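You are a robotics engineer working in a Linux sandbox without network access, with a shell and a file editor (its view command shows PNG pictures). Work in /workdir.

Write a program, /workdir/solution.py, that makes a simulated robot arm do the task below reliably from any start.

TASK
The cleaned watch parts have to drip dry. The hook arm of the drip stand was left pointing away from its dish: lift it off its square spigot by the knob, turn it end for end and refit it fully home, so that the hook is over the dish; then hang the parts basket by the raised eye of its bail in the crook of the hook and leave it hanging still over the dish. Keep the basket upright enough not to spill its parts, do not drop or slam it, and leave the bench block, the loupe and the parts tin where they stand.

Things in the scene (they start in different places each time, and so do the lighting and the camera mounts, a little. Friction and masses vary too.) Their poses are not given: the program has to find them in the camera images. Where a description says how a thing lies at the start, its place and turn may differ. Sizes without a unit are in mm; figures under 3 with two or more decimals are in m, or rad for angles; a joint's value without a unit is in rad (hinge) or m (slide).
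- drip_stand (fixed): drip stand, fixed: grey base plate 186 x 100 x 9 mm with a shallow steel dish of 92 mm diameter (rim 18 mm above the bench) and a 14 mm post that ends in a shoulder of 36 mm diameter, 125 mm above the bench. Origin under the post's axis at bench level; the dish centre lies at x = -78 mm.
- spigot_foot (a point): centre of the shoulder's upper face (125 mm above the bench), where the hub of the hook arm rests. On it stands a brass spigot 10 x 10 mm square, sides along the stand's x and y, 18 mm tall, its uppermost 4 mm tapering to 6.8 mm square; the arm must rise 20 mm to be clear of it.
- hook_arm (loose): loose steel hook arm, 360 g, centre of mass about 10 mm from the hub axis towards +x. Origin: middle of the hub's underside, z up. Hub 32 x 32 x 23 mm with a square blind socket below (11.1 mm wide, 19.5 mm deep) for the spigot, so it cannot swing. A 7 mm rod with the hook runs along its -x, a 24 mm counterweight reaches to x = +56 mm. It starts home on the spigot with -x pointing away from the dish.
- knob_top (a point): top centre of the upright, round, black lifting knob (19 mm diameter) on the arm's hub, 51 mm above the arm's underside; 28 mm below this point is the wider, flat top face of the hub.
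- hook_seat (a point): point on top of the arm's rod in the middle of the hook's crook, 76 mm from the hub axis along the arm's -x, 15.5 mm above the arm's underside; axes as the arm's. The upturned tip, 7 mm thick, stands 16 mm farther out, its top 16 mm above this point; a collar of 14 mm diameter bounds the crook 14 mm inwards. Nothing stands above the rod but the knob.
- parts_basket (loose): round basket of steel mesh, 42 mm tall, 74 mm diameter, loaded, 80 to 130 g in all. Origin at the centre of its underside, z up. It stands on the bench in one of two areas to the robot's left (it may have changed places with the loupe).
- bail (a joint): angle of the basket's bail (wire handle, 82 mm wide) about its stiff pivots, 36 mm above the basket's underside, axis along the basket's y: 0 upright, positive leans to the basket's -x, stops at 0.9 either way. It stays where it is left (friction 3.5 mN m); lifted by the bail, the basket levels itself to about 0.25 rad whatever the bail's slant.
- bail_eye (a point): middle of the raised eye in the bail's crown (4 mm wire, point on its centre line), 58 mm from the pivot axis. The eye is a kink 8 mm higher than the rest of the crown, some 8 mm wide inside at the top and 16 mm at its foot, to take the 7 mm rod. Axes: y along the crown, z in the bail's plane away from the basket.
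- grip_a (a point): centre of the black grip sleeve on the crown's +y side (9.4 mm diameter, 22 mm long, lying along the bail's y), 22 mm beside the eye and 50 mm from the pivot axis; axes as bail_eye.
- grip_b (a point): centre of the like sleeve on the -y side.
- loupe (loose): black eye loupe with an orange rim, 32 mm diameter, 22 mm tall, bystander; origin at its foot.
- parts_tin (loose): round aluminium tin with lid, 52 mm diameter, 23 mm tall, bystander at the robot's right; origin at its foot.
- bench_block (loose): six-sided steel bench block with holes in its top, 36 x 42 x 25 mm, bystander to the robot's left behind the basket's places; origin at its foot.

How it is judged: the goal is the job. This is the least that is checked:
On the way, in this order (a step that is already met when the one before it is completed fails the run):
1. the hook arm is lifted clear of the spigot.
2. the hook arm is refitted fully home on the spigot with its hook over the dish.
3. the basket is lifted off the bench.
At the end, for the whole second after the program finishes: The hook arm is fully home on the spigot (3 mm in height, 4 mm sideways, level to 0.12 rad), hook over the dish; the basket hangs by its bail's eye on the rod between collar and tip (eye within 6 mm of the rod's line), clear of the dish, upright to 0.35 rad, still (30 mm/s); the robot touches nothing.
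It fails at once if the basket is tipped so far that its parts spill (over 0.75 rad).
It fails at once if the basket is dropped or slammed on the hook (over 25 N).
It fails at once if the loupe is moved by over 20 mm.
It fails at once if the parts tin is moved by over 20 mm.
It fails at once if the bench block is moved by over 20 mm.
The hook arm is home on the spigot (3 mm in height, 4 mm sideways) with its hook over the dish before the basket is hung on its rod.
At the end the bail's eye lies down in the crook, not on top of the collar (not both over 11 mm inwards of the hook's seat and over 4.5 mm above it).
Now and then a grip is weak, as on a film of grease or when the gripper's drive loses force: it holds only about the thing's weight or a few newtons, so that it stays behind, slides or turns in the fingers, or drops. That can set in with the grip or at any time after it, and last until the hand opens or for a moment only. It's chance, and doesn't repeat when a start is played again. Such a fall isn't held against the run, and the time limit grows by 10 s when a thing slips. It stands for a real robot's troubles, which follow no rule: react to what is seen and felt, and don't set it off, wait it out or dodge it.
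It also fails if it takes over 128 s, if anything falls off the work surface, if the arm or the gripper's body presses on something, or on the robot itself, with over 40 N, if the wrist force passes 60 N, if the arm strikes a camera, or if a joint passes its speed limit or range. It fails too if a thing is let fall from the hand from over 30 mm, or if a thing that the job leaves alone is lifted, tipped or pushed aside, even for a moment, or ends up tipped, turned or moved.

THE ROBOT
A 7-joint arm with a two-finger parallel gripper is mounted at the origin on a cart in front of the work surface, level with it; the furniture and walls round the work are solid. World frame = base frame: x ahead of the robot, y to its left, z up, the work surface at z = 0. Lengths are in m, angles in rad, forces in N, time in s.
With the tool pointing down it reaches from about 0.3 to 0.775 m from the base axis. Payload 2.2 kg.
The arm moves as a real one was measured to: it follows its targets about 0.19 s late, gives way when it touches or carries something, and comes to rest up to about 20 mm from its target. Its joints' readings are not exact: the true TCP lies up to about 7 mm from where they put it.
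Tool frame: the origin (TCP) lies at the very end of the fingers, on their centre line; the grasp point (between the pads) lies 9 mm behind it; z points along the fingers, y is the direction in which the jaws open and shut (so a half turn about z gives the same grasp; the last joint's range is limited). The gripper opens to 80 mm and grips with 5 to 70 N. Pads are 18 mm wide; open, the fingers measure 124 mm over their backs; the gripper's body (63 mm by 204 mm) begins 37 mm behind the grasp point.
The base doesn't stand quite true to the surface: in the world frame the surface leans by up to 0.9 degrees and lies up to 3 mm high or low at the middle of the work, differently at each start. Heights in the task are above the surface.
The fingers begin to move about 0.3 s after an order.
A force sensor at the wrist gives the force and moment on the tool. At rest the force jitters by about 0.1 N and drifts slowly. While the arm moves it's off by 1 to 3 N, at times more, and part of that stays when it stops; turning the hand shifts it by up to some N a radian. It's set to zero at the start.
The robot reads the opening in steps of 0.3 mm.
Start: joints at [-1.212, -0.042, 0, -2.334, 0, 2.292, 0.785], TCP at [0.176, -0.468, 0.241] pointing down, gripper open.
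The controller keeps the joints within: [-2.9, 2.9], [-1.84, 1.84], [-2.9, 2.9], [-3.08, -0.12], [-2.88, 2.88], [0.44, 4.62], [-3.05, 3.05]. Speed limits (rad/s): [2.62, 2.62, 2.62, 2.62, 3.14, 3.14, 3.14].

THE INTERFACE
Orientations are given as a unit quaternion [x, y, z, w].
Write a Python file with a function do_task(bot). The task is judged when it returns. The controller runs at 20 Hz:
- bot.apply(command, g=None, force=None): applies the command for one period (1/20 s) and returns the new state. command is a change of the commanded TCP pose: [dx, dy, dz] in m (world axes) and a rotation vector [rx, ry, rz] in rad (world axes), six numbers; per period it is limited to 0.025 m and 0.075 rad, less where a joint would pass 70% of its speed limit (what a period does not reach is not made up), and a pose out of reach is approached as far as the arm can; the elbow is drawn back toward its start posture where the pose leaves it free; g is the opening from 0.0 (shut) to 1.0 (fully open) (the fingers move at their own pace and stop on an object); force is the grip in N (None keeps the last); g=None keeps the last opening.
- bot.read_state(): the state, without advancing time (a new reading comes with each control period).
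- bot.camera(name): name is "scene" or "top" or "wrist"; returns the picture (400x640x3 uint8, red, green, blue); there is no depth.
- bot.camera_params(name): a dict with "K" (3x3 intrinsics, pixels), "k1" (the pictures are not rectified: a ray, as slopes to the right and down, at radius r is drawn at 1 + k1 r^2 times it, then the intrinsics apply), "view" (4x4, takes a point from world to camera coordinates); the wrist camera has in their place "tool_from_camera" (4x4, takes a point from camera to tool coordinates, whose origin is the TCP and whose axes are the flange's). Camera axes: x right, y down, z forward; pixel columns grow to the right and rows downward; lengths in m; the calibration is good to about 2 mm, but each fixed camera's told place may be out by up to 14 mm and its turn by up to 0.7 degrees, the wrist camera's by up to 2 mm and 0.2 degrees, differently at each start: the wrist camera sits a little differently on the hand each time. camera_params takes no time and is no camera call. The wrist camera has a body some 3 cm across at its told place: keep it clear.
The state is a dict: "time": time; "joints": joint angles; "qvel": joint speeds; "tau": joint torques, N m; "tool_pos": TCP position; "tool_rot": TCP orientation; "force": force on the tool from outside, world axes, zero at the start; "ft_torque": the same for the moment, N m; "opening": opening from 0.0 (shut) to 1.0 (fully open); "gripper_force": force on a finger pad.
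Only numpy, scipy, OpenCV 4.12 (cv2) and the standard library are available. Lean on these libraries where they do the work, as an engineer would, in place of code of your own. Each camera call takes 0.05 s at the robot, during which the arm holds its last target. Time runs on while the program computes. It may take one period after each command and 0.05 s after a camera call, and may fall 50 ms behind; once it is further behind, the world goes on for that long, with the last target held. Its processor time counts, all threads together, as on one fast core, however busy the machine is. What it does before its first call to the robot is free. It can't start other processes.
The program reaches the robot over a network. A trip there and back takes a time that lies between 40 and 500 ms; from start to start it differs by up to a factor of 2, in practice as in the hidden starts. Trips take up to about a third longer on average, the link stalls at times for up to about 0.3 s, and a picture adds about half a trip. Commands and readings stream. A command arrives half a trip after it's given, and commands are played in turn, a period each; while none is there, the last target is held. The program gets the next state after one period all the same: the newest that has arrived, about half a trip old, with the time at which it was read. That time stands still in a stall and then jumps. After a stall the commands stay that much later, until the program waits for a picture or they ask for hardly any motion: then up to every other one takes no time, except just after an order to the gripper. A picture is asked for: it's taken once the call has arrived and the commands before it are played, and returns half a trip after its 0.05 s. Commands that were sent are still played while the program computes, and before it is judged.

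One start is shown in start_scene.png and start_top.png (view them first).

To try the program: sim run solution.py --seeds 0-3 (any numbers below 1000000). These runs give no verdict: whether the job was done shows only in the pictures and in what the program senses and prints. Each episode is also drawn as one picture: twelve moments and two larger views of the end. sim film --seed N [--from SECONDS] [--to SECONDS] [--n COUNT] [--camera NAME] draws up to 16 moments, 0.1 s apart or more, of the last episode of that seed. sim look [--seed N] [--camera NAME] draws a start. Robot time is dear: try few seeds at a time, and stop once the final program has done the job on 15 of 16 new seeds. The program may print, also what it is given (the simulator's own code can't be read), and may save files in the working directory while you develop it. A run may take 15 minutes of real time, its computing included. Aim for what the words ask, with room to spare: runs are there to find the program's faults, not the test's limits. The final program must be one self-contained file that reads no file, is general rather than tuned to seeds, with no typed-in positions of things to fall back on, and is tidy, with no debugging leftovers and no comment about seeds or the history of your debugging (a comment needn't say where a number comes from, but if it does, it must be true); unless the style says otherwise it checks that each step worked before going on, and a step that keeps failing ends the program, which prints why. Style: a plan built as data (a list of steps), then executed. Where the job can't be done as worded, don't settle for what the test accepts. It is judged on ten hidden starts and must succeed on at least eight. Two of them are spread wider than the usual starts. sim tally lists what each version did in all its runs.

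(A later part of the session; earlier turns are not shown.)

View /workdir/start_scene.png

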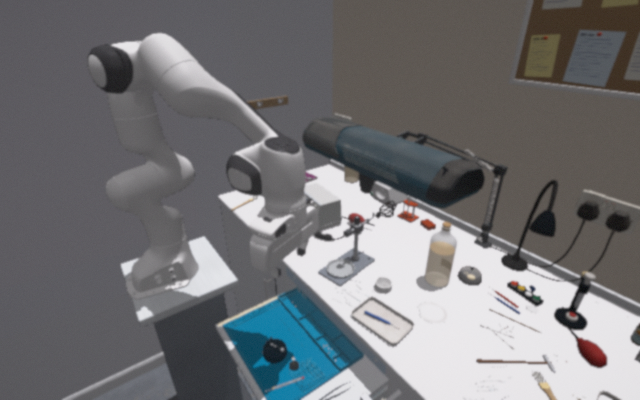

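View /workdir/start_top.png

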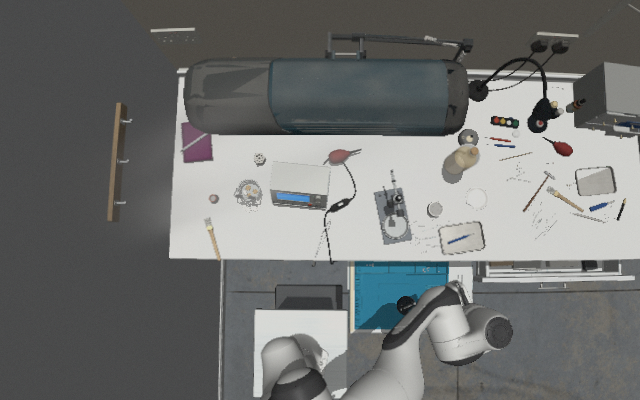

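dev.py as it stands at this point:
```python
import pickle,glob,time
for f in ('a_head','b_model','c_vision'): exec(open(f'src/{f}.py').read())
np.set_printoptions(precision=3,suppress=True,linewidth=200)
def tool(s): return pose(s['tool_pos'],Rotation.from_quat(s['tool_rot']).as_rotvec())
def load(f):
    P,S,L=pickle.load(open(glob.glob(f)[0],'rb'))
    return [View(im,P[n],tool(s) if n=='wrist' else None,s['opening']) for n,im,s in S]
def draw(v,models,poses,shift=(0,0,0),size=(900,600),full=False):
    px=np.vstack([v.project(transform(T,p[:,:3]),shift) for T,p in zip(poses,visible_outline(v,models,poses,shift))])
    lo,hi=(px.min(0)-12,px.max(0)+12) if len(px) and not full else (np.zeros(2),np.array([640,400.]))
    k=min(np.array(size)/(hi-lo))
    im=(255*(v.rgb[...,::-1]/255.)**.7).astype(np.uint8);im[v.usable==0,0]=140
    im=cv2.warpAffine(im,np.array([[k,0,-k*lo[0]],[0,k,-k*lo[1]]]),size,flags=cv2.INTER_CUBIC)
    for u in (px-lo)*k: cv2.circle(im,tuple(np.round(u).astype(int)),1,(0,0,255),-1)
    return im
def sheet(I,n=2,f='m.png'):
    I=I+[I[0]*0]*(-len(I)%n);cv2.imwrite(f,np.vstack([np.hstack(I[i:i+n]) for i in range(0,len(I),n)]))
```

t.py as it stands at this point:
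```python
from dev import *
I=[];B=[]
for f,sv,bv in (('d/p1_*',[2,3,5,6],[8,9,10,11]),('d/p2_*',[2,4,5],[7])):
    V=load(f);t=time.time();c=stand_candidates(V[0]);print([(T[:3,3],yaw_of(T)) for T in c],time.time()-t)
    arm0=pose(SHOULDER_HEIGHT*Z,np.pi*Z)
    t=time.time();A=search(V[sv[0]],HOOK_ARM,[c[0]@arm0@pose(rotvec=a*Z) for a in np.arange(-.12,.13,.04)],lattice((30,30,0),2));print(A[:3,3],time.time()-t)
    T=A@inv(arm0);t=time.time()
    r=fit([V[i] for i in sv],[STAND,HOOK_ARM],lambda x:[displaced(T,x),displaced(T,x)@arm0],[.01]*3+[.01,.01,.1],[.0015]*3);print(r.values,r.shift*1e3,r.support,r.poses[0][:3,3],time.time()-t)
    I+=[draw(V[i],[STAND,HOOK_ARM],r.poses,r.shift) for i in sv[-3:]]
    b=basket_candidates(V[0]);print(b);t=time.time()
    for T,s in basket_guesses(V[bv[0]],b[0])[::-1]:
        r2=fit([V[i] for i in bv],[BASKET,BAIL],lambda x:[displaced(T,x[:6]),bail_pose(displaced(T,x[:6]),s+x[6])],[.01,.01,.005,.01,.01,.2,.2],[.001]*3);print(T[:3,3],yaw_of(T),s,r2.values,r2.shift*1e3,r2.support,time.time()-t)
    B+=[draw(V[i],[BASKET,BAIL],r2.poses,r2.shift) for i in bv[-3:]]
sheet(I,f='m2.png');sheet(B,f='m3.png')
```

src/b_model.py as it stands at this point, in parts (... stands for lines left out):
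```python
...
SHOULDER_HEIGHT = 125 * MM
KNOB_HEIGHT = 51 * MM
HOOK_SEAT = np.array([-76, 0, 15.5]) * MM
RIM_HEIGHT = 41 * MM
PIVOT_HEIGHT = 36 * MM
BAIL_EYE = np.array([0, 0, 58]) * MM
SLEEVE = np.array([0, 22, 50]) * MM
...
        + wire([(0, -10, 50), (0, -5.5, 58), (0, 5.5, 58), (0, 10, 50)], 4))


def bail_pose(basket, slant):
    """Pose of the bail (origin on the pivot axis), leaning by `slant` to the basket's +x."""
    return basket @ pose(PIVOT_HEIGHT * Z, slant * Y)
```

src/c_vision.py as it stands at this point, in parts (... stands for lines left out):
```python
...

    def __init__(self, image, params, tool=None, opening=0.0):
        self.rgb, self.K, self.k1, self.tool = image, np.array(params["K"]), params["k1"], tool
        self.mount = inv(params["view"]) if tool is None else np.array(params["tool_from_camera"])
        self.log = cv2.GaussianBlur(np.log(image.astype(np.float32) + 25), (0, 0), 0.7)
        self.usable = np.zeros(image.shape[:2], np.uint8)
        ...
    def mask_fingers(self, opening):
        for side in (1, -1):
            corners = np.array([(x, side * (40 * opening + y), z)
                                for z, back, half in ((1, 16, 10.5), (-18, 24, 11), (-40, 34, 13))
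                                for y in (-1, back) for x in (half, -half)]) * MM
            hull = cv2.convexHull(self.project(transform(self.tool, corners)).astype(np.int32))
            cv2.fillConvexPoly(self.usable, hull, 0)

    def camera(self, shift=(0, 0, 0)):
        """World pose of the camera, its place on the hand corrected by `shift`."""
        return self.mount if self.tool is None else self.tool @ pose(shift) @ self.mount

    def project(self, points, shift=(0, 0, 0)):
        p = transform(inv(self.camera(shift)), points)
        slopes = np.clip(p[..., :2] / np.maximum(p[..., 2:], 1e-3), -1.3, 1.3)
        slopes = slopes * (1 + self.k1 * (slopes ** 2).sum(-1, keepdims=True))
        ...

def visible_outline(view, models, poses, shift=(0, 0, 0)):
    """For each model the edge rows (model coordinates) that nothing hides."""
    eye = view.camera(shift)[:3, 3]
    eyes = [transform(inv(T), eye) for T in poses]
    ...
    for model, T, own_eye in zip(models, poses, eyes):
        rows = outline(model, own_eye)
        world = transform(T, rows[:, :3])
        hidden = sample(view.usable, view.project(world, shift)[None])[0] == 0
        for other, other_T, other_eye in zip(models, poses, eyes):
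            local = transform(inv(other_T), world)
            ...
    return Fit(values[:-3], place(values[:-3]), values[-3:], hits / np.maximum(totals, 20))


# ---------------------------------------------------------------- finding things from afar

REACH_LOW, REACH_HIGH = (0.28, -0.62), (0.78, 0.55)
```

```bash
cd /workdir; cat > t.py <<'E'
from dev import *
V=load('d/p1_*')
def ray(v,u):
    x=cv2.undistortPoints(np.array([[u]],float),v.K,np.array([v.k1,0,0,0]))[0,0];T=v.camera();return T[:3,3],unit(T[:3,:3]@np.r_[x,1])
def tri(*r):
    A=sum(np.eye(3)-np.outer(d,d) for o,d in r);b=sum((np.eye(3)-np.outer(d,d))@o for o,d in r);return np.linalg.solve(A,b)
def pl(r,z): return r[0]+r[1]*(z-r[0][2])/r[1][2]
print(tri(ray(V[0],(150+527/3,30+492/3)),ray(V[2],(236,346))))
print('rack',tri(ray(V[0],(111,108)),ray(V[1],(287,103))))
print('edge',pl(ray(V[10],(300,308)),.003),pl(ray(V[10],(42,305)),.003),pl(ray(V[2],(282,281)),.003))
V=load('d/p2_*');print(pl(ray(V[7],(300,318)),.003),pl(ray(V[7],(126,316)),.003),pl(ray(V[2],(282,286)),.003))
E
python3 t.py
python3 - <<'E'
s=open('src/b_model.py').read()
a=s.index('PLATE = ');b=s.index('\n\ndef bail_pose')
s=s[:a]+'''PLATE = Box((-136.5, -50, 0), (49.5, 50, 9), 5, top_only=True)
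STAND = [PLATE,
         Ring((-78, 0, 18), 91.5, 6),                                       # dish
         Cylinder((0, 0, 20), (0, 0, 118), 14, spacing=5),                  # post
         Cylinder((0, 0, 120), (0, 0, 125), 36, (0, 1), 1.5),               # shoulder
         Box((-5, -5, 125), (5, 5, 139), 1.5)]                              # spigot
HOOK_ARM = [Box((-16, -16, 0), (16, 16, 23)),                               # hub
            Ring((0, 0, 24.2), 28.6, 3),                                    # washer
            Cylinder((0, 0, 23), (0, 0, 48.3), 19.6, (1,), 1.5, True),      # knob
            Ring((0, 0, 51.8), 8, 1),                                       # screw head
            Cylinder((16, 0, 12), (35, 0, 12), 7),
            Cylinder((35, 0, 12), (56, 0, 12), 23.6, (0, 1)),               # counterweight
            Cylinder((-21, 0, 12), (-83, 0, 12), 7),                        # rod
            Cylinder((-62, 0, 12), (-57, 0, 12), 14, (0, 1)),               # collar
            Cylinder((-92.3, 0, 17), (-92.3, 0, 28), 7)]                    # tip
BASKET = [Ring((0, 0, 42), 76.5), Ring((0, 0, 42), 70.5)]                   # rim
BAIL = ([Cylinder((0, 11.5 * s, 50), (0, 32.5 * s, 50), 9.4, (0, 1), 1.5, True) for s in (1, -1)]
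        + [Cylinder((0, 41 * s, 4), (0, 41 * s, 43), 4) for s in (1, -1)]
        + wire([(0, -10.2, 50), (0, -5.7, 58), (0, 5.7, 58), (0, 10.2, 50)], 4))
'''+s[b:]
s=s.replace("RIM_HEIGHT = 41 * MM\n","")
open('src/b_model.py','w').write(s)

s=open('src/c_vision.py').read()
def R(a,b):
    global s
    assert a in s,a
    s=s.replace(a,b)
a=s.index('    def camera(');b=s.index('    def project');s=s[:a]+s[b:]
R('self.mount = inv(params["view"]) if tool is None else np.array(params["tool_from_camera"])','self.camera = inv(params["view"]) if tool is None else tool @ params["tool_from_camera"]\n        self.from_world = inv(self.camera)')
R(", shift=(0, 0, 0))",")");R("inv(self.camera(shift))","self.from_world");R("camera(shift)","camera");R("world, shift)","world)");R("PLATE[0]","PLATE")
a=s.index('Fit = ');b=s.index('# ---------------------------------------------------------------- finding')
s=s[:a]+'''Fit = namedtuple("Fit", "poses support")


def fit(view, models, place, spread, reaches=(12, 8, 6, 4, 3, 2, 2)):
    """Fit models to the edges in a picture by robust Gauss-Newton steps, matching edges anew each time.

    place(values) gives the models' poses; the values start at 0 and are expected within `spread`.
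    A model's support is the share of its visible outline that lies on an edge.
    """
    spread = np.array(spread)
    scaled, identity = np.zeros(len(spread)), np.eye(len(spread))

    def pixels_at(scaled, along=0.0):
        return view.project(np.vstack([transform(T, rows[:, :3] + along * rows[:, 3:6])
                                       for T, rows in zip(place(scaled * spread), parts)]))

    support = np.zeros(len(models))
    for reach in reaches:
        parts = visible_outline(view, models, place(scaled * spread))
        counts = [len(rows) for rows in parts]
        if not sum(counts):
            break
        pixels = pixels_at(scaled)
        normals = unit(pixels_at(scaled, 0.1 * MM) - pixels)[:, ::-1] * [1, -1]
        misses, found = nearest_edges(view, pixels, normals, np.vstack(parts)[:, 6] > 0, reach)
        jacobian = np.array([((pixels_at(scaled + 1e-3 * e) - pixels) * normals).sum(1) / 1e-3 for e in identity])
        weighted = jacobian * 0.3 * found / (1 + (3 * misses / reach) ** 2)
        scaled = scaled + np.linalg.solve(identity + weighted @ jacobian.T, weighted @ misses - scaled)
        hits = np.split(found & (abs(misses) < 1.2), np.cumsum(counts)[:-1])
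        support = np.array([h.sum() / max(len(h), 30) for h in hits])
    return Fit(place(scaled * spread), support)


'''+s[b:]
R("((1, 16, 10.5), (-18, 24, 11), (-40, 34, 13))","((0, 15, 9.5), (-18, 22, 10), (-40, 32, 13))")
open('src/c_vision.py','w').write(s)
E
cat > src/d_robot.py <<'E'
# ---------------------------------------------------------------- the robot

PERIOD = 0.05
FULL_OPENING = 80 * MM
LINKS = [(0, 0.333, 0), (0, 0, -1), (0, 0.316, 1), (0.0825, 0, 1),     # a, d, twist in quarter turns
         (-0.0825, 0.384, -1), (0, 0, 1), (0.088, 0, 1)]
JOINT_STIFFNESS = np.diag([40, 30, 50, 25, 35, 25, 10])
TOOL_STIFFNESS = np.diag([400, 400, 400, 15, 15, 15])
DITHER_TORQUE = 1.45 * np.array([1.0, -1.35, 0.9, 1.05, 0.7, 0.6, -0.38])
COLLISION_FORCE = 16

Pace = namedtuple("Pace", "speed turn_rate ramp dither")
TRAVEL = Pace(0.30, 1.3, 0.6, False)
CARRY = Pace(0.17, 1.1, 0.7, False)
FINE = Pace(0.05, 0.35, 0.3, True)
CREEP = Pace(0.018, 0.15, 0.2, True)


def jacobian(joints, tcp):
    T, columns = np.eye(4), []
    for (a, d, twist), angle in zip(LINKS, joints):
        T = T @ pose(a * X, twist * np.pi / 2 * X) @ pose(d * Z, angle * Z)
        columns.append(np.r_[np.cross(T[:3, 2], tcp - T[:3, 3]), T[:3, 2]])
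    return np.array(columns).T


def wrist_angle(T):
    """Roughly the angle of the last joint when the tool is at T."""
    return wrap(np.pi / 4 + np.arctan2(T[1, 3], T[0, 3]) - yaw_of(T))


def path_coordinates(T):
    """Position, yaw, pitch and roll, the yaw unwrapped so that paths stay within the last joint's range."""
    _, pitch, roll = Rotation.from_matrix(T[:3, :3] * [1, -1, -1]).as_euler("ZYX")
    return np.r_[T[:3, 3], np.pi / 4 + np.arctan2(T[1, 3], T[0, 3]) - wrist_angle(T), pitch, roll]


def path_pose(c):
    return pose(c[:3], c[3] * Z) @ pose(rotvec=c[4] * Y) @ pose(rotvec=(c[5] + np.pi) * X)


class Robot:
    """Moves the soft arm accurately over a slow link.

    The joints stick within some millimetres of their target, so fine moves add a 5 Hz dither to the
    command that just overcomes the friction. The steady error that is left is learnt as `trim`.
    """

    def __init__(self, bot):
        self.bot, self.state = bot, bot.read_state()
        self.goal = self.command = self.expected = self.tool
        self.trim = np.zeros(6)
        self.sag = 0.0
        self.ticks = 0
        self.trips = []
        self.sent = deque([self.tool] * 30, 30)
        self.forces = deque([self.state["force"]], 6)

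    @property
    def tool(self):
        return pose(self.state["tool_pos"], Rotation.from_quat(self.state["tool_rot"]).as_rotvec())

    @property
    def gap(self):
        return self.state["opening"] * FULL_OPENING

    @property
    def force(self):
        return np.mean(self.forces, axis=0)

    @property
    def delay(self):
        """Periods from a command to the first reading that shows it."""
        return int(np.clip(np.median(self.trips or [0.3]), 0.04, 0.7) / PERIOD) + 2

    def tick(self, dither=False, learn=False, opening=None, grip=None):
        """Command the goal for one period."""
        target = displaced(raised(self.goal, self.sag), self.trim)
        self.sent.append(displaced(self.goal, self.trim))
        if dither:
            J = jacobian(self.state["joints"], self.state["tool_pos"])
            shake = J @ np.linalg.solve(JOINT_STIFFNESS + J.T @ TOOL_STIFFNESS @ J, DITHER_TORQUE)
            target = displaced(target, shake if self.ticks % 4 < 2 else -shake)
        change = difference(target, self.command)
        change /= max(1, norm(change[:3]) / 0.024, norm(change[3:]) / 0.074)
        self.command = displaced(self.command, change)
        last_time = self.state["time"]
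        self.state = self.bot.apply(change, opening, grip)
        self.ticks += 1
        self.forces.append(self.state["force"])
        self.expected = displaced(self.expected, 0.2 * difference(self.sent[-self.delay], self.expected))
        underway = difference(self.sent[-1], self.expected)
        if learn and self.state["time"] > last_time:
            calm = 1 / (1 + (underway / np.repeat([3 * MM, 0.015], 3)) ** 4)
            self.trim += 0.07 * calm * (difference(self.expected, self.tool) - self.trim)
            self.trim = np.clip(self.trim, *np.outer([-1, 1], np.repeat([25 * MM, 0.08], 3)))

    def wait(self, seconds, **how):
        """Hold the goal until the readings have caught up with the commands, and `seconds` more."""
        for _ in range(self.delay + round(seconds / PERIOD)):
            self.tick(**how)

    def move(self, waypoints, pace, until=None, learn=True):
        """Run smoothly through the waypoints; stop there and return True as soon as until() holds."""
        knots = np.array([path_coordinates(T) for T in [self.goal, *waypoints]])
        legs = np.diff(knots, axis=0)
        durations = np.maximum(norm(legs[:, :3], axis=1) / pace.speed, norm(legs[:, 3:], axis=1) / pace.turn_rate)
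        times = np.r_[0, np.cumsum(durations + 1e-3)]
        clock = np.arange(-pace.ramp, times[-1] + pace.ramp + (self.delay + 4) * PERIOD, PERIOD)
        window = np.hanning(round(pace.ramp / PERIOD) + 2)
        path = np.array([np.convolve(np.interp(clock, times, k), window / window.sum(), "valid") for k in knots.T]).T
        force = self.force
        for coordinates in path:
            self.goal = path_pose(coordinates)
            self.tick(pace.dither, learn and pace.dither)
            if until and until():
                if pace.dither:
                    self.relax()
                return True
            if norm(self.force - force) > COLLISION_FORCE and norm(self.force) > norm(force):
                self.relax()
                raise StepFailed("the hand ran into something")
        return False

    def settle(self, tolerance=0.7 * MM, patience=2.0):
        for _ in range(round(patience / PERIOD)):
            error = difference(self.goal, self.tool)
            if norm(error[:3] * [1, 1, 0.6]) < tolerance and norm(error[3:]) < 0.015:
                break
            self.tick(dither=True, learn=True)

    def place(self, T, pace=FINE, tolerance=0.7 * MM):
        self.move([T], pace)
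        self.settle(tolerance)

    def relax(self):
        """Stop pressing: make the present pose the goal."""
        self.goal = self.tool
        for _ in range(4):
            self.tick()

    def set_gap(self, gap, grip=None):
        self.tick(opening=gap / FULL_OPENING, grip=grip)

    def work_fingers(self, gap, grip=None):
        """Order the fingers to a gap and wait until they have stopped."""
        self.set_gap(gap, grip)
        self.wait(0.35)
        gaps = {}
        for _ in range(40):
            self.tick()
            gaps[self.state["time"]] = self.gap
            if len(gaps) >= 5 and np.ptp(list(gaps.values())[-5:]) < 0.4 * MM:
                break

    def look(self, name="wrist"):
        for _ in range(2):
            self.tick()
        asked = self.state["time"]
        image = self.bot.camera(name)
        self.state = self.bot.read_state()
        if name != "wrist":
            return View(image, self.bot.camera_params(name))
        self.trips.append((self.state["time"] - asked - PERIOD) / 1.5)
        return View(image, self.bot.camera_params(name), self.tool, self.state["opening"])


E
cat > src/e_job.py <<'E'
# ---------------------------------------------------------------- the job

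SEEN = 0.55                     # least support for a fit to be believed
KNOB_GRIP, SLEEVE_GRIP = 60, 50
KNOB_DEPTH = 21 * MM            # finger tips below the knob's top
ARM_SAG = 5 * MM                # how far the robot gives under the hook arm
ARM_LIFT = 26 * MM
CARRY_HEIGHT = 48 * MM          # of the basket's underside: above the bystanders, yet no long fall
FRONT_STRIP = 0.40              # x at which the basket is carried, in front of the bench's tall things
THREAD_HEIGHT = 31 * MM         # of the eye above its seat while it passes over the hook's tip
STAND_OFF = 48 * MM             # of the eye from its seat before that
PIVOT_LAG = 0.2                 # angle by which the stiff pivots drag the basket along


def spread(shift_mm, tilt, turn):
    return [shift_mm * MM] * 3 + [tilt, tilt, turn]


def best(fits):
    return max(fits, key=lambda found: found.support.sum())


def viewpoint(target, yaw, height):
    """Tool pose `height` above a point, from which the wrist camera sees it clear of the fingers."""
    return pointing_down(target + height * Z, yaw) @ pose((0.3 * height - 40 * MM) * X)


def slant_of(basket, bail):
    lean = basket[:3, :3].T @ bail[:3, 2]
    return np.arctan2(lean[0], lean[2])


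class Job:
    """The steps, and the latest measured poses of the things."""

    def __init__(self, bot):
        self.robot = Robot(bot)
        self.stand = self.arm = self.basket = self.bail = None
        self.held = None            # pose of the held thing in the tool frame
        self.stand_places, self.basket_places = [], []

    # ---- measuring

    def home(self, quarters=0):
        """Pose of the hook arm when home, turned by some quarter turns from over the dish."""
        return self.stand @ pose(SHOULDER_HEIGHT * Z, quarters * np.pi / 2 * Z)

    def arm_turn(self):
        return yaw_of(inv(self.stand) @ self.arm)

    def nearest_home(self):
        return self.home(round(self.arm_turn() / (np.pi / 2)))

    def fit_stand_and_arm(self, view, arm):
        return fit(view, [STAND, HOOK_ARM], lambda v: [displaced(self.stand, v[:6]), displaced(arm, v[6:])],
                   spread(4, 0.01, 0.02) + spread(5, 0.05, 0.1))

    def measure_arm(self, in_hand=False):
        """Measure stand and hook arm in one picture; if the arm is not where expected, search all round."""
        view = self.robot.look()
        found = self.fit_stand_and_arm(view, view.tool @ self.held if in_hand else self.arm)
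        if found.support[1] < 0.75:
            turned = [self.home(quarters) for quarters in np.arange(0, 4, 1 / 16)]
            offsets = lattice((4, 4, 14), 2) + 14 * MM * Z
            found = best([found, self.fit_stand_and_arm(view, search(view, HOOK_ARM, turned, offsets))])
        if found.support.min() < SEEN:
            raise StepFailed("the hook arm is not to be seen on or over the spigot")
        self.stand, self.arm = found.poses
        self.held = inv(view.tool) @ self.arm

    def measure_standing_basket(self, near):
        view = self.robot.look()

        def fit_from(basket, slant):
            def place(v):
                return [displaced(basket, v[:6]), bail_pose(displaced(basket, v[:6]), slant + v[6])]
            return fit(view, [BASKET, BAIL], place, spread(6, 0.02, 0.2) + [0.2])

        found = best(fit_from(*guess) for guess in basket_guesses(view, near))
        if found.support.min() > SEEN:
            self.basket, self.bail = found.poses
        return found.support.min() > SEEN

    def measure_lifted_basket(self, in_hand=True, with_arm=False):
        """Measure the basket in the hand or on the hook, and the hook arm in the same picture."""
        view = self.robot.look()
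        slant = slant_of(self.basket, self.bail)
        bail = view.tool @ self.held if in_hand else self.bail
        hinge = transform(inv(self.held), -9 * MM * Z) if in_hand else BAIL_EYE
        models = [BASKET, BAIL] + [HOOK_ARM, STAND] * with_arm
        stand_on_arm = inv(self.arm) @ self.stand

        def fit_from(droop, swing, lean):
            start = bail @ pose(hinge, droop * X + swing * Y)

            def place(v):
                moved = displaced(start, v[:6]) @ pose(-hinge)
                poses = [moved @ inv(bail_pose(np.eye(4), lean + v[6])), moved]
                if with_arm:
                    poses += [displaced(self.arm, v[7:]), displaced(self.arm, v[7:]) @ stand_on_arm]
                return poses
            return fit(view, models, place, spread(3, 0.1, 0.05) + [0.2] + spread(4, 0.01, 0.02) * with_arm)

        level = np.arcsin(-bail[2, 0])
        starts = [(0, 0, np.clip(slant, level - PIVOT_LAG, level + PIVOT_LAG)), (0, 0, level)]
        starts += [(np.sign(hinge[1]) * droop, -swing * level, (1 - swing / 2) * level)
                   for droop in (0.1, 0.2, 0.3) for swing in (0, 0.5, 1) if not swing or abs(level) > 0.1]
        fits = []
        for start in starts:
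            fits.append(fit_from(*start))
            if fits[-1].support[:2].min() > 0.72:
                break
        found = best(fits)
        if found.support.min() > SEEN:
            self.basket, self.bail = found.poses[:2]
            self.held = inv(view.tool) @ self.bail
            if with_arm:
                self.arm, self.stand = found.poses[2:]
        return found.support.min() > SEEN

    def tool_for(self, T):
        """The tool pose that puts the held thing at T."""
        return T @ inv(self.held)

    # ---- the hook arm

    def survey(self):
        top = self.robot.look("top")
        self.stand_places = stand_candidates(top)
        self.basket_places = [place for place in basket_candidates(top) if place[1] > 0]
        if not self.basket_places:
            raise StepFailed("nothing like the basket shows to the robot's left")

    def find_stand(self):
        robot = self.robot
        robot.set_gap(50 * MM)
        for rough in self.stand_places:
            robot.move([viewpoint(transform(rough, np.array([-30 * MM, 0, SHOULDER_HEIGHT])),
                                  yaw_of(rough) - np.pi / 2, 0.125)], TRAVEL)
            view = robot.look()
            arm_on_stand = pose(SHOULDER_HEIGHT * Z, np.pi * Z)
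            turned = [rough @ arm_on_stand @ pose(rotvec=turn * Z) for turn in np.linspace(-0.2, 0.2, 11)]
            stand = search(view, HOOK_ARM, turned, lattice((44, 44, 0), 2)) @ inv(arm_on_stand)
            found = fit(view, [STAND, HOOK_ARM], lambda v: [displaced(stand, v), displaced(stand, v) @ arm_on_stand],
                        spread(8, 0.02, 0.1))
            if found.support.min() > SEEN:
                self.stand, self.arm = found.poses
                return
        raise StepFailed("the drip stand was not found")

    def grip_knob(self):
        """Grip with the jaws along the arm, where they best resist its overhanging weight."""
        robot = self.robot
        grips = [self.arm @ pointing_down((KNOB_HEIGHT - KNOB_DEPTH) * Z, side * np.pi / 2) for side in (1, -1)]
        grip = min(grips, key=lambda T: abs(wrist_angle(T) - wrist_angle(robot.goal)) + 9 * (T[0, 0] < -0.75))
        on_arm = inv(self.arm) @ grip
        robot.move([raised(grip, KNOB_DEPTH + 18 * MM)], TRAVEL)
        robot.settle(2 * MM)
        self.measure_arm()
        robot.place(self.arm @ on_arm, tolerance=1 * MM)
        robot.work_fingers(0, KNOB_GRIP)
        robot.relax()
        self.held = inv(on_arm)
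        if abs(robot.gap - 19 * MM) > 3 * MM:
            self.release_knob()
            raise StepFailed("the fingers did not close on the knob")

    def lift_arm(self):
        robot = self.robot
        robot.sag = ARM_SAG
        robot.move([robot.goal @ pose(-ARM_LIFT * Z)], FINE, learn=False)
        robot.settle(1.2 * MM, patience=1.0)
        self.measure_arm(in_hand=True)
        slid = self.held[2, 3] - (KNOB_HEIGHT - KNOB_DEPTH)
        if slid < 4 * MM and difference(self.arm, self.home())[2] < 22 * MM:
            robot.place(self.tool_for(self.nearest_home() @ pose(ARM_LIFT * Z)))
            self.measure_arm(in_hand=True)
        if slid > 4 * MM or difference(self.arm, self.home())[2] < 22 * MM:
            self.seat_arm()
            self.release_knob()
            raise StepFailed("the hook arm slid in the fingers", resume="grip the knob")

    def turn_arm(self):
        robot = self.robot
        turned = displaced(robot.goal, np.r_[0, 0, 0, -self.arm_turn() * self.stand[:3, 2]])
        robot.move([turned], CARRY, until=lambda: robot.gap < 12 * MM)
        robot.settle(1 * MM, patience=1.5)

    def seat_arm(self):
        """Centre the socket over the spigot by eye, lower the arm, and repeat until it is home."""
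        robot = self.robot
        for attempt in range(10):
            self.measure_arm(in_hand=True)
            home = self.nearest_home()
            error = difference(inv(home) @ self.arm, np.eye(4))
            if error[2] < 1.2 * MM or robot.gap < 12 * MM:
                return
            centred = norm(error[:2]) < min(0.8 + 0.2 * attempt, 1.5) * MM and norm(error[3:]) < 0.04
            if error[2] > 13 * MM and not centred:
                robot.place(self.tool_for(home @ pose(np.clip(error[2] - MM, 19.5 * MM, 22 * MM) * Z)),
                            tolerance=0.5 * MM)
            else:
                hanging = robot.force[2]
                robot.move([self.tool_for(home @ pose(-(ARM_SAG + 2 * MM) * Z))], CREEP,
                           until=lambda: robot.force[2] - hanging > 7, learn=False)
        raise StepFailed("the hook arm does not go down on the spigot")

    def release_knob(self):
        robot = self.robot
        robot.sag = 0.0
        robot.relax()
        robot.work_fingers(50 * MM)
        robot.move([at_height(robot.goal, self.arm[2, 3] + KNOB_HEIGHT + 25 * MM)], CARRY)

    def check_arm(self):
        self.measure_arm()
        error = difference(self.arm, self.home())
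        if norm(error[:3]) > 2.5 * MM or norm(error[3:]) > 0.2:
            raise StepFailed("the hook arm is not home with its hook over the dish", resume="grip the knob")

    # ---- the basket

    def find_basket(self):
        robot = self.robot
        robot.set_gap(36 * MM)
        for near in self.basket_places:
            above = viewpoint(near + 45 * MM * Z, np.pi / 2, 0.15)
            robot.move([at_height(robot.goal, max(above[2, 3], robot.goal[2, 3])), above], TRAVEL)
            if self.measure_standing_basket(near):
                self.basket_places = [self.basket[:3, 3]]
                return
        raise StepFailed("the basket was not found standing on the bench")

    def sleeve_grip(self):
        """Choose a grip on a sleeve with the eye on the camera's side.

        The fingers lean to the bail's +x, the side that will face the post, so that the
        gripper's body clears the knob when the basket is hung.
        """
        options = []
        for turn in (pose(), pose(rotvec=np.pi * Z)):
            basket, bail = self.basket @ turn, self.bail @ turn
            lean = np.clip(slant_of(basket, bail) - 0.1, 0.28, 0.45)
            for side in (1, -1):
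                grip = (bail @ pose(SLEEVE * [1, side, 1] + side * MM * Y, -lean * Y)
                        @ pointing_down(-8 * MM * Z, -side * np.pi / 2))
                cost = abs(wrist_angle(grip) - wrist_angle(self.robot.goal)) + 5 * max(tilt_of(grip), 0.36)
                options.append((cost - 0.1 * bail[:3, 0] @ self.arm[:3, 0], basket, bail, grip))
        _, self.basket, self.bail, grip = min(options, key=lambda option: option[0])
        return grip

    def grip_sleeve(self):
        robot = self.robot
        robot.move([self.sleeve_grip() @ pose(-40 * MM * Z)], TRAVEL)
        robot.settle(2 * MM)
        if not self.measure_standing_basket(self.basket[:3, 3]):
            raise StepFailed("the basket was lost from sight", resume="find the basket")
        grip = self.sleeve_grip()
        robot.place(grip, tolerance=1 * MM)
        robot.work_fingers(0, SLEEVE_GRIP)
        self.held = inv(grip) @ self.bail
        if abs(robot.gap - 9.4 * MM) > 2.5 * MM:
            self.start_basket_again("the fingers did not close on the sleeve")

    def basket_gone(self):
        return self.robot.gap < 3 * MM

    def start_basket_again(self, why):
        """Put the basket down if it is still in the hand, let go, and go back to looking for it."""
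        robot = self.robot
        if not self.basket_gone():
            bail = robot.goal @ self.held
            if norm((bail[:3, 3] - transform(self.arm, HOOK_SEAT))[:2]) < 0.1:
                outside = self.tool_for(self.hung(STAND_OFF, THREAD_HEIGHT))
                front = pose(min(FRONT_STRIP - outside[0, 3], 0) * X) @ outside
                robot.move([at_height(robot.goal, outside[2, 3]), outside, front, pose(0.12 * Y) @ front], CARRY)
            drop = (robot.goal @ self.held)[2, 3] - PIVOT_HEIGHT - self.basket_places[0][2]
            robot.move([raised(robot.goal, -drop - MM)], FINE, until=self.basket_gone, learn=False)
        self.basket_places = [np.r_[(robot.tool @ self.held)[:2, 3], self.basket_places[0][2]]]
        robot.work_fingers(36 * MM)
        robot.move([robot.goal @ pose(-40 * MM * Z)], CARRY)
        raise StepFailed(why, resume="find the basket")

    def carry(self, bail_poses, pace, learn=True):
        if self.robot.move([self.tool_for(T) for T in bail_poses], pace, self.basket_gone, learn):
            self.start_basket_again("the basket slipped out of the fingers")

    def check_hold(self, with_arm=False):
        if self.basket_gone() or not self.measure_lifted_basket(with_arm=with_arm):
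            self.start_basket_again("the basket is not seen in the fingers")
        sleeve = transform(inv(self.held), np.zeros(3))
        if abs(self.held[0, 2]) > 0.15 or sleeve[2] > SLEEVE[2] - 2.5 * MM:
            self.start_basket_again("the basket slid or turned in the fingers")

    def lift_basket(self):
        self.carry([raised(self.bail, CARRY_HEIGHT)], CARRY._replace(speed=0.06))
        self.check_hold()

    def hung(self, out=0.0, up=0.0, slant=0.0):
        """Pose of the bail with its eye in the crook, or out from there along the rod and up."""
        eye = transform(self.arm, HOOK_SEAT + [-out, 0, 2 * MM + up])
        return pose(eye, yaw_of(self.arm) * Z) @ pose(rotvec=slant * Y) @ pose(-BAIL_EYE)

    def eye_error(self):
        """Where the eye is, seen from its place in the crook, in the hook arm's axes."""
        return transform(inv(self.arm) @ self.bail, BAIL_EYE) - HOOK_SEAT - 2 * MM * Z

    def bring_basket(self):
        """Carry the basket low along the front of the bench and stand its bail upright before the hook.

        The bail is swung a little past upright and back, which leaves the basket level.
        """
        start, slant = self.robot.goal @ self.held, slant_of(self.basket, self.bail)
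        before_hook = self.hung(STAND_OFF, THREAD_HEIGHT)
        strip = min(FRONT_STRIP, before_hook[0, 3])
        entry = pose((strip - start[0, 3], 0.2 * max(start[0, 3] - strip, 0) * (start[1, 3] < 0.3), 0)) @ start
        turned = pose((strip, before_hook[1, 3] + 0.1, start[2, 3]), yaw_of(self.arm) * Z) @ pose(rotvec=slant * Y)
        corner = pose((0, -0.1, before_hook[2, 3] - start[2, 3])) @ turned
        overswing = -np.sign(slant) * PIVOT_LAG * (abs(slant) > 0.08)
        self.carry([entry, turned, corner, self.hung(STAND_OFF, THREAD_HEIGHT, overswing)], CARRY)
        self.carry([before_hook], FINE)
        self.robot.settle(2 * MM)
        self.bail, self.basket = before_hook, raised(before_hook, -PIVOT_HEIGHT)
        self.check_hold(with_arm=True)

    def thread_bail(self):
        """Pass the bail over the hook's tip and centre the eye just above the rod."""
        self.carry([self.hung(STAND_OFF - 10 * MM, THREAD_HEIGHT), self.hung(0, THREAD_HEIGHT),
                    self.hung(0, 14 * MM)], FINE)
        for _ in range(4):
            self.robot.settle()
            self.check_hold(with_arm=True)
            if np.all(abs(self.eye_error()[:2]) < [3 * MM, 1.5 * MM]):
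                return
            self.carry([self.hung(0, 12 * MM)], FINE)
        self.start_basket_again("the eye could not be centred over the rod")

    def lower_basket(self):
        for _ in range(4):
            self.carry([self.hung(0, -1.5 * MM)], CREEP, learn=False)
            self.robot.wait(0, dither=True)
            self.check_hold(with_arm=True)
            if np.all(abs(self.eye_error()) < [7 * MM, 2.5 * MM, 1.5 * MM]):
                return
        self.start_basket_again("the eye did not come down on the rod")

    def release_basket(self):
        self.robot.work_fingers(30 * MM)
        self.robot.move([self.robot.goal @ pose(-45 * MM * Z)], FINE)

    def check_basket(self):
        """The basket must hang in the crook, upright, and in the same place in picture after picture."""
        places = []
        for _ in range(12):
            if self.measure_lifted_basket(in_hand=False, with_arm=True):
                places.append((inv(self.arm) @ self.basket)[:2, 3])
            if len(places) >= 3 and norm(np.ptp(places[-3:], axis=0)) < 1.5 * MM:
                break
        else:
            raise StepFailed("the basket is not seen hanging still")
        if np.any(abs(self.eye_error()) > [12 * MM, 5 * MM, 4 * MM]) or tilt_of(self.basket) > 0.3:
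            raise StepFailed("the basket does not hang upright by its eye in the crook")


Step = namedtuple("Step", "name action")

PLAN = [Step("survey the bench", Job.survey),
        Step("find the stand", Job.find_stand),
        Step("grip the knob", Job.grip_knob),
        Step("lift the arm off the spigot", Job.lift_arm),
        Step("turn the arm", Job.turn_arm),
        Step("seat the arm", Job.seat_arm),
        Step("release the knob", Job.release_knob),
        Step("check the arm", Job.check_arm),
        Step("find the basket", Job.find_basket),
        Step("grip a sleeve", Job.grip_sleeve),
        Step("lift the basket", Job.lift_basket),
        Step("bring the basket to the hook", Job.bring_basket),
        Step("thread the bail", Job.thread_bail),
        Step("lower the basket", Job.lower_basket),
        Step("release the basket", Job.release_basket),
        Step("check the basket", Job.check_basket)]
TRIES = 4


def do_task(bot):
    job = Job(bot)
    names = [step.name for step in PLAN]
    failures = dict.fromkeys(names, 0)
    index = 0
    while index < len(PLAN):
        step = PLAN[index]
        try:
            step.action(job)
            index += 1
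        except StepFailed as failure:
            failures[step.name] += 1
            print(f"{job.robot.state['time']:.1f} s, {step.name}: {failure}")
            if failures[step.name] == TRIES:
                print(f"Giving up: '{step.name}' failed {TRIES} times.")
                return
            index = names.index(failure.resume or step.name)
    print("Done: the hook arm is turned and the basket hangs over the dish.")
E
cat > src/z_debug.py <<'E'

# ---- development wrapper
import pickle, traceback, time as _time
np.set_printoptions(precision=2,suppress=True,linewidth=200)
_LOG=dict(views=[],fits=[],ticks=[]);_J=[]
_vi=View.__init__
def _init(self,*a):
    _vi(self,*a);self.n=len(_LOG['views']);_LOG['views'].append(a)
View.__init__=_init
_fit=fit
def fit(view,models,*a,**k):
    r=_fit(view,models,*a,**k);names=[n for m in models for n in ('STAND','HOOK_ARM','BASKET','BAIL') if globals()[n] is m]
    _LOG['fits'].append((view.n,names,r.poses,r.support));d=dict(zip(names,r.poses));x=''
    if names==['STAND','HOOK_ARM']: T=inv(d['STAND'])@d['HOOK_ARM'];x=f"arm {T[:3,3]*1e3-[0,0,125]} yaw {yaw_of(T):.3f} tilt {tilt_of(T):.3f} held {(inv(view.tool)@d['HOOK_ARM'])[:3,3]*1e3} stand {d['STAND'][:3,3]*1e3} {yaw_of(d['STAND']):.2f}"
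    if 'BAIL' in d:
        H=inv(view.tool)@d['BAIL'];x=f"basket {d['BASKET'][:3,3]*1e3} yaw {yaw_of(d['BASKET']):.2f} tilt {tilt_of(d['BASKET']):.2f} slant {slant_of(d['BASKET'],d['BAIL']):.2f} eye/tool {transform(H,BAIL_EYE)*1e3} droop {H[0,2]:.2f}"
        if 'HOOK_ARM' in d: x+=f" EYE {(transform(inv(d['HOOK_ARM'])@d['BAIL'],BAIL_EYE)-HOOK_SEAT)*1e3-[0,0,2]}"
    _LOG.setdefault('txt',[]).append(f"   v{view.n} {_J[0].robot.state['time']:.1f} {r.support} {x}");return r
_tick=Robot.tick
def _t(self,*a,**k):
    _tick(self,*a,**k);_LOG['ticks'].append((self.goal,self.trim.copy(),self.state))
Robot.tick=_t
def _w(s):
    def f(job):
        _J[:]=[job];r=job.robot
        _LOG.setdefault('txt',[]).append(f"{r.state['time']:.1f} {s.name} | F {r.force} gap {r.gap*1e3:.1f} gf {r.state['gripper_force']:.0f} trim {r.trim*1e3} err {difference(r.goal,r.tool)[:3]*1e3} d{r.delay}")
        try: s.action(job)
        except StepFailed as e: _LOG['txt'].append('!!! '+str(e));raise
    return s._replace(action=f)
PLAN=[_w(s) for s in PLAN]
_do=do_task
def do_task(bot):
    k=int(bot.camera_params('top')['K'][0][0]*1000);print('id',k)
    try: _do(bot)
    except Exception: print(traceback.format_exc())
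    print(_LOG['txt'][-1])
    open(f'd/r_{k}.txt','w').write('\n'.join(_LOG['txt'])+'\n');pickle.dump(_LOG,open(f'd/r_{k}.pkl','wb'))
E
cat > mk.sh <<'E'
cat src/[a-e]_*.py > solution.py; cat solution.py src/z_debug.py > dbg.py
E
sh mk.sh; sim run dbg.py --seeds 1; cat d/r_*.txt
```

```text
[ 0.531 -0.072  0.097]
rack [0.744 0.494 0.386]
edge [0.326 0.256 0.003] [0.327 0.469 0.003] [ 0.501 -0.085  0.003]
[0.325 0.312 0.003] [0.326 0.47  0.003] [ 0.501 -0.077  0.003]
seed 1: ran (128.04 s, 2.75 s of it while the program computed)
  peaks (forces smoothed over 0.04 s; joint_speed as a share of its limit): {'wrist_N': 7.68, 'joint_speed': 0.71}
  printed:
    id 412054
    45.6 s, grip a sleeve: the fingers did not close on the sleeve
    66.1 s, lift the basket: the basket is not seen in the fingers
    86.2 s, lift the basket: the basket is not seen in the fingers
    106.3 s, lift the basket: the basket is not seen in the fingers
    126.4 s, lift the basket: the basket is not seen in the fingers
    Giving up: 'lift the basket' failed 4 times.
    !!! the basket is not seen in the fingers
seed 1 drawn, picture: /workdir/pics/film_4_1.png
1 run
0.0 survey the bench | F [0. 0. 0.] gap 80.1 gf 0 trim [0. 0. 0. 0. 0. 0.] err [0. 0. 0.] d7
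0.5 find the stand | F [0. 0. 0.] gap 80.1 gf 0 trim [0. 0. 0. 0. 0. 0.] err [-0. -0. -0.] d7
   v1 4.0 [0.89 0.97] arm [ 0.  0. -0.] yaw 3.142 tilt 0.000 held [ 32.33 -35.33 120.44] stand [ 587.34 -277.71    1.74] 0.31
4.0 grip the knob | F [ 0.66  0.51 -0.13] gap 50.0 gf 0 trim [0. 0. 0. 0. 0. 0.] err [1.02 0.89 3.5 ] d9
   v2 7.6 [0.88 0.93] arm [-0.05 -0.48  1.41] yaw -3.141 tilt 0.013 held [-4.   -1.13 66.83] stand [ 587.62 -276.47    1.35] 0.31
12.1 lift the arm off the spigot | F [-0.15 -0.29 -1.88] gap 17.7 gf 60 trim [ -0.4    2.31   2.71   3.76 -10.75  -4.39] err [-0. -0. -0.] d9
   v3 15.2 [0.92 0.87] arm [ 0.03  0.01 25.32] yaw -3.140 tilt 0.018 held [-0.38 -0.95 29.72] stand [ 587.72 -276.6     1.84] 0.31
15.2 turn the arm | F [-0.36  0.17 -3.72] gap 17.7 gf 60 trim [-0.25  1.98  5.63  4.57 -6.84 -4.23] err [ 0.63 -0.29  1.69] d9
20.9 seat the arm | F [-1.42  1.76 -3.32] gap 17.7 gf 60 trim [  0.94   0.94   5.4  -13.7  -20.38  -0.33] err [ 0.   -0.37  0.93] d9
   v4 21.6 [0.91 0.86] arm [ 0.11  0.49 24.8 ] yaw 0.003 tilt 0.032 held [-0.35 -1.1  29.85] stand [ 585.86 -277.27    2.49] 0.31
   v5 25.0 [0.88 0.86] arm [-0.39 -0.24  0.29] yaw 0.005 tilt 0.010 held [-0.4  -1.12 29.82] stand [ 585.63 -276.97    2.44] 0.31
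25.0 release the knob | F [-0.5   2.06 -0.05] gap 17.7 gf 60 trim [  0.94   0.94   5.4  -13.7  -20.38  -0.33] err [ 0.84  0.1  -7.23] d9
28.2 check the arm | F [-1.41  2.14  0.64] gap 50.0 gf 0 trim [  0.94   0.94   5.4  -13.7  -20.38  -0.33] err [-3.52  2.08 -0.57] d9
   v6 28.9 [0.91 0.95] arm [-0.41  0.16  0.4 ] yaw 0.003 tilt 0.014 held [ 4.08 -5.04 76.27] stand [ 585.8  -277.58    2.39] 0.31
28.9 find the basket | F [-1.3   2.25  0.38] gap 50.0 gf 0 trim [  0.94   0.94   5.4  -13.7  -20.38  -0.33] err [-3.29  2.09 -0.47] d9
   v7 32.7 [0.92 0.98] basket [457.96 236.98   3.67] yaw 0.47 tilt 0.00 slant -0.45 eye/tool [-28.16  -3.65 108.35] droop -0.20
   v7 32.7 [0.74 0.96] basket [458.36 238.39   3.5 ] yaw 0.47 tilt 0.02 slant -0.46 eye/tool [-28.45  -3.77 108.99] droop -0.22
32.7 grip a sleeve | F [-1.36  2.5   0.23] gap 35.9 gf 0 trim [  0.94   0.94   5.4  -13.7  -20.38  -0.33] err [ 3.19  3.43 -5.13] d9
   v8 37.4 [0.92 0.89] basket [452.99 238.22   1.88] yaw 0.47 tilt 0.02 slant -0.42 eye/tool [ 12.54 -22.31  40.88] droop -0.02
   v8 37.4 [0.43 0.73] basket [445.47 232.54  -2.46] yaw 0.47 tilt 0.01 slant -0.22 eye/tool [ 12.25 -21.12  42.42] droop 0.01
!!! the fingers did not close on the sleeve
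45.6 find the basket | F [-2.13  1.56  0.33] gap 35.9 gf 0 trim [-13.31 -25.   -25.    80.   -80.    80.  ] err [ -3.65  -5.03 -11.81] d9
   v9 48.5 [0.84 0.96] basket [458.72 235.01   2.3 ] yaw 0.47 tilt 0.01 slant -0.29 eye/tool [-21.19   7.77  87.43] droop -0.08
   v9 48.5 [0.42 0.73] basket [451.67 231.17  -2.27] yaw 0.46 tilt 0.00 slant -0.15 eye/tool [-22.3    8.59  90.11] droop -0.02
48.5 grip a sleeve | F [-1.07  2.3   0.55] gap 35.9 gf 0 trim [-13.31 -25.   -25.    80.   -80.    80.  ] err [ 8.29  0.33 16.11] d9
   v10 53.2 [0.89 0.87] basket [454.25 237.18   2.2 ] yaw 0.47 tilt 0.01 slant -0.28 eye/tool [18.54 -5.81 22.98] droop -0.01
   v10 53.2 [0.57 0.64] basket [451.88 241.86   2.34] yaw 0.48 tilt 0.04 slant -0.28 eye/tool [20.77 -6.02 22.82] droop -0.04
58.3 lift the basket | F [-1.99  1.89 -0.69] gap 8.0 gf 49 trim [-15.54 -25.   -25.    80.   -80.    80.  ] err [ -1.72 -11.68  -6.82] d9
   v11 61.1 [0.37 0.21] basket [450.5  246.89  48.03] yaw 0.41 tilt 0.16 slant -0.28 eye/tool [ 21.24   1.75 -14.18] droop -0.01
   v11 61.1 [0.35 0.21] basket [456.22 248.59  46.61] yaw 0.40 tilt 0.06 slant -0.06 eye/tool [ 21.01   2.16 -13.1 ] droop -0.00
   v11 61.1 [0.42 0.23] basket [460.21 240.67  42.93] yaw 0.36 tilt 0.08 slant -0.03 eye/tool [20.27  0.48 -9.83] droop 0.09
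   v11 61.1 [0.42 0.18] basket [456.62 241.53  43.74] yaw 0.34 tilt 0.04 slant -0.02 eye/tool [ 20.77   1.3  -10.65] droop 0.07
   v11 61.1 [0.39 0.18] basket [451.61 239.43  44.8 ] yaw 0.35 tilt 0.05 slant -0.05 eye/tool [ 21.49   2.26 -11.42] droop 0.08
   v11 61.1 [0.4  0.33] basket [458.24 234.31  46.06] yaw 0.35 tilt 0.13 slant -0.15 eye/tool [ 22.94   1.69 -11.93] droop 0.17
   v11 61.1 [0.65 0.3 ] basket [456.23 233.5   43.07] yaw 0.33 tilt 0.14 slant -0.13 eye/tool [22.45  0.98 -9.18] droop 0.17
   v11 61.1 [0.48 0.33] basket [451.24 231.44  44.26] yaw 0.35 tilt 0.18 slant -0.14 eye/tool [ 23.49   1.09 -10.09] droop 0.18
   v11 61.1 [0.43 0.23] basket [458.89 226.03  44.05] yaw 0.30 tilt 0.26 slant -0.26 eye/tool [24.1  -0.16 -8.22] droop 0.27
   v11 61.1 [0.46 0.32] basket [462.31 223.65  41.17] yaw 0.35 tilt 0.25 slant -0.04 eye/tool [22.96 -0.46 -5.38] droop 0.30
   v11 61.1 [0.42 0.28] basket [456.28 222.37  41.13] yaw 0.39 tilt 0.26 slant -0.10 eye/tool [22.84 -0.45 -5.54] droop 0.28
!!! the basket is not seen in the fingers
66.1 find the basket | F [-1.83  1.43  0.41] gap 35.9 gf 0 trim [-15.54 -25.   -25.    80.   -80.    80.  ] err [ -6.68 -13.54  -3.77] d9
   v12 68.9 [0.95 0.93] basket [460.98 235.65   3.82] yaw 0.43 tilt 0.00 slant -0.13 eye/tool [-23.63  13.78  99.59] droop -0.08
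   v12 68.9 [0.48 0.61] basket [470.44 245.29   1.99] yaw 0.42 tilt 0.03 slant -0.43 eye/tool [-23.1    9.13 107.09] droop -0.24
68.9 grip a sleeve | F [-0.13  2.17  0.56] gap 35.9 gf 0 trim [-15.54 -25.   -25.    80.   -80.    80.  ] err [-3.05 -7.33 -0.13] d9
   v13 73.5 [0.81 0.9 ] basket [458.92 238.03   4.14] yaw 0.44 tilt 0.01 slant -0.11 eye/tool [16.27 -1.46 24.17] droop -0.00
   v13 73.5 [0.38 0.64] basket [451.74 235.16   2.93] yaw 0.44 tilt 0.02 slant 0.03 eye/tool [16.   -0.49 25.35] droop 0.01
78.6 lift the basket | F [-1.81  1.88  0.27] gap 8.0 gf 49 trim [-15.22 -25.   -25.    80.   -80.    80.  ] err [-1.65 -9.23 -2.79] d9
   v14 81.4 [0.45 0.29] basket [463.46 245.65  47.34] yaw 0.30 tilt 0.05 slant -0.04 eye/tool [ 20.35   1.45 -13.12] droop 0.01
   v14 81.4 [0.42 0.27] basket [465.22 246.2   47.01] yaw 0.31 tilt 0.02 slant 0.01 eye/tool [ 20.24   1.45 -12.82] droop 0.01
   v14 81.4 [0.56 0.26] basket [464.49 239.21  48.15] yaw 0.30 tilt 0.12 slant -0.10 eye/tool [ 23.24   0.99 -13.57] droop 0.11
   v14 81.4 [0.58 0.38] basket [469.11 233.19  45.67] yaw 0.32 tilt 0.16 slant 0.00 eye/tool [ 23.31   0.33 -10.39] droop 0.19
   v14 81.4 [0.46 0.32] basket [471.73 224.51  44.1 ] yaw 0.29 tilt 0.27 slant -0.03 eye/tool [23.97 -1.   -6.87] droop 0.29
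!!! the basket is not seen in the fingers
86.2 find the basket | F [-1.56  1.82  0.69] gap 35.9 gf 0 trim [-15.22 -25.   -25.    80.   -80.    80.  ] err [ -8.39 -13.3   -1.05] d9
   v15 89.0 [0.94 0.95] basket [458.73 235.68   4.21] yaw 0.41 tilt 0.00 slant 0.01 eye/tool [-17.44  17.7  100.89] droop -0.02
   v15 89.0 [0.54 0.78] basket [464.05 243.77   6.26] yaw 0.39 tilt 0.05 slant -0.14 eye/tool [-17.09  16.55  99.67] droop -0.13
89.0 grip a sleeve | F [-0.56  2.32  0.24] gap 35.9 gf 0 trim [-15.22 -25.   -25.    80.   -80.    80.  ] err [-2.91 -6.47 -1.36] d9
   v16 93.4 [0.86 0.94] basket [457.28 237.54   4.22] yaw 0.41 tilt 0.01 slant 0.01 eye/tool [15.93 -0.99 24.57] droop -0.02
   v16 93.4 [0.36 0.65] basket [454.55 230.82  -0.45] yaw 0.41 tilt 0.01 slant 0.12 eye/tool [13.3  -1.03 29.66] droop 0.02
98.6 lift the basket | F [-1.5   1.89 -0.14] gap 8.0 gf 49 trim [-14.9 -25.  -25.   80.  -80.   80. ] err [-1.73 -9.61 -3.08] d9
   v17 101.4 [0.46 0.29] basket [460.15 244.21  48.33] yaw 0.28 tilt 0.07 slant 0.05 eye/tool [ 20.57   1.02 -14.16] droop -0.00
   v17 101.4 [0.47 0.3 ] basket [461.84 245.5   48.46] yaw 0.28 tilt 0.02 slant 0.11 eye/tool [ 20.04   0.99 -14.36] droop -0.02
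   v17 101.4 [0.54 0.29] basket [464.37 237.98  46.78] yaw 0.29 tilt 0.10 slant 0.09 eye/tool [ 22.83   0.03 -12.46] droop 0.10
   v17 101.4 [0.5  0.28] basket [468.31 239.17  44.85] yaw 0.33 tilt 0.10 slant 0.12 eye/tool [ 21.79  -0.09 -10.75] droop 0.09
   v17 101.4 [0.36 0.18] basket [472.63 241.19  46.45] yaw 0.29 tilt 0.12 slant 0.09 eye/tool [ 22.36   0.13 -12.41] droop 0.08
   v17 101.4 [0.58 0.44] basket [468.   232.43  46.48] yaw 0.33 tilt 0.19 slant 0.19 eye/tool [ 23.69   0.03 -10.94] droop 0.17
   v17 101.4 [0.57 0.42] basket [467.38 230.9   43.1 ] yaw 0.36 tilt 0.18 slant -0.00 eye/tool [21.76 -0.34 -8.04] droop 0.17
   v17 101.4 [0.43 0.24] basket [479.09 234.1   46.64] yaw 0.42 tilt 0.27 slant 0.22 eye/tool [ 23.21   0.19 -10.63] droop 0.19
   v17 101.4 [0.47 0.27] basket [470.31 223.3   45.25] yaw 0.33 tilt 0.28 slant 0.16 eye/tool [23.91 -0.59 -7.63] droop 0.28
   v17 101.4 [0.41 0.35] basket [476.39 225.46  46.97] yaw 0.39 tilt 0.32 slant 0.21 eye/tool [25.09 -0.17 -8.93] droop 0.29
   v17 101.4 [0.34 0.35] basket [479.56 224.15  45.63] yaw 0.35 tilt 0.32 slant 0.15 eye/tool [23.66  0.24 -7.5 ] droop 0.30
!!! the basket is not seen in the fingers
106.3 find the basket | F [-1.46  1.95  0.33] gap 35.9 gf 0 trim [-14.9 -25.  -25.   80.  -80.   80. ] err [ -8.66 -13.23  -0.7 ] d9
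   v18 108.9 [0.95 0.93] basket [457.67 235.74   4.06] yaw 0.38 tilt 0.00 slant 0.14 eye/tool [-13.48  23.47 101.46] droop 0.04
   v18 108.9 [0.73 0.68] basket [458.99 244.42   5.06] yaw 0.36 tilt 0.06 slant 0.07 eye/tool [-12.26  22.4  100.3 ] droop -0.05
108.9 grip a sleeve | F [-0.52  2.35  0.25] gap 35.9 gf 0 trim [-14.9 -25.  -25.   80.  -80.   80. ] err [-3.16 -6.12 -1.66] d9
   v19 113.4 [0.82 0.94] basket [457.83 235.03   3.31] yaw 0.37 tilt 0.00 slant 0.13 eye/tool [15.55 -3.89 27.51] droop -0.11
   v19 113.4 [0.61 0.81] basket [455.13 232.07   2.97] yaw 0.39 tilt 0.01 slant 0.19 eye/tool [15.07 -3.67 28.46] droop -0.09
118.5 lift the basket | F [-0.68  2.37  1.46] gap 8.0 gf 50 trim [-18.12 -25.   -25.    80.   -80.    80.  ] err [ 0.07 -9.5  -2.66] d9
   v20 121.4 [0.53 0.28] basket [455.07 234.02  44.5 ] yaw -2.81 tilt 0.17 slant -0.08 eye/tool [ 21.27  -2.81 -13.9 ] droop -0.01
   v20 121.4 [0.57 0.24] basket [458.51 235.48  43.73] yaw -2.81 tilt 0.09 slant -0.21 eye/tool [ 21.01  -3.12 -13.25] droop -0.02
   v20 121.4 [0.48 0.35] basket [462.95 232.22  45.95] yaw -2.77 tilt 0.17 slant -0.29 eye/tool [ 23.81  -0.67 -15.85] droop 0.06
   v20 121.4 [0.52 0.28] basket [467.89 231.23  42.11] yaw -2.76 tilt 0.18 slant -0.19 eye/tool [ 21.78  -2.14 -11.81] droop 0.06
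   v20 121.4 [0.39 0.29] basket [476.56 234.22  43.55] yaw -2.75 tilt 0.21 slant -0.12 eye/tool [ 22.78  -2.68 -13.5 ] droop 0.08
   v20 121.4 [0.4  0.27] basket [462.43 218.31  44.48] yaw -2.83 tilt 0.30 slant -0.18 eye/tool [ 22.55  -1.98 -10.54] droop 0.18
   v20 121.4 [0.36 0.23] basket [472.74 223.19  42.56] yaw -2.77 tilt 0.29 slant -0.18 eye/tool [ 22.65  -1.96 -10.1 ] droop 0.17
   v20 121.4 [0.34 0.26] basket [480.32 225.41  42.34] yaw -2.78 tilt 0.32 slant -0.14 eye/tool [22.98 -2.46 -9.43] droop 0.18
   v20 121.4 [0.39 0.22] basket [467.14 210.77  44.89] yaw -2.74 tilt 0.40 slant -0.28 eye/tool [23.54  0.21 -8.03] droop 0.29
   v20 121.4 [0.28 0.41] basket [477.83 215.07  44.18] yaw -2.71 tilt 0.41 slant -0.22 eye/tool [24.14 -0.86 -8.3 ] droop 0.29
   v20 121.4 [0.34 0.33] basket [484.01 217.26  44.04] yaw -2.67 tilt 0.42 slant -0.17 eye/tool [24.12 -0.55 -8.44] droop 0.29
!!! the basket is not seen in the fingers
```

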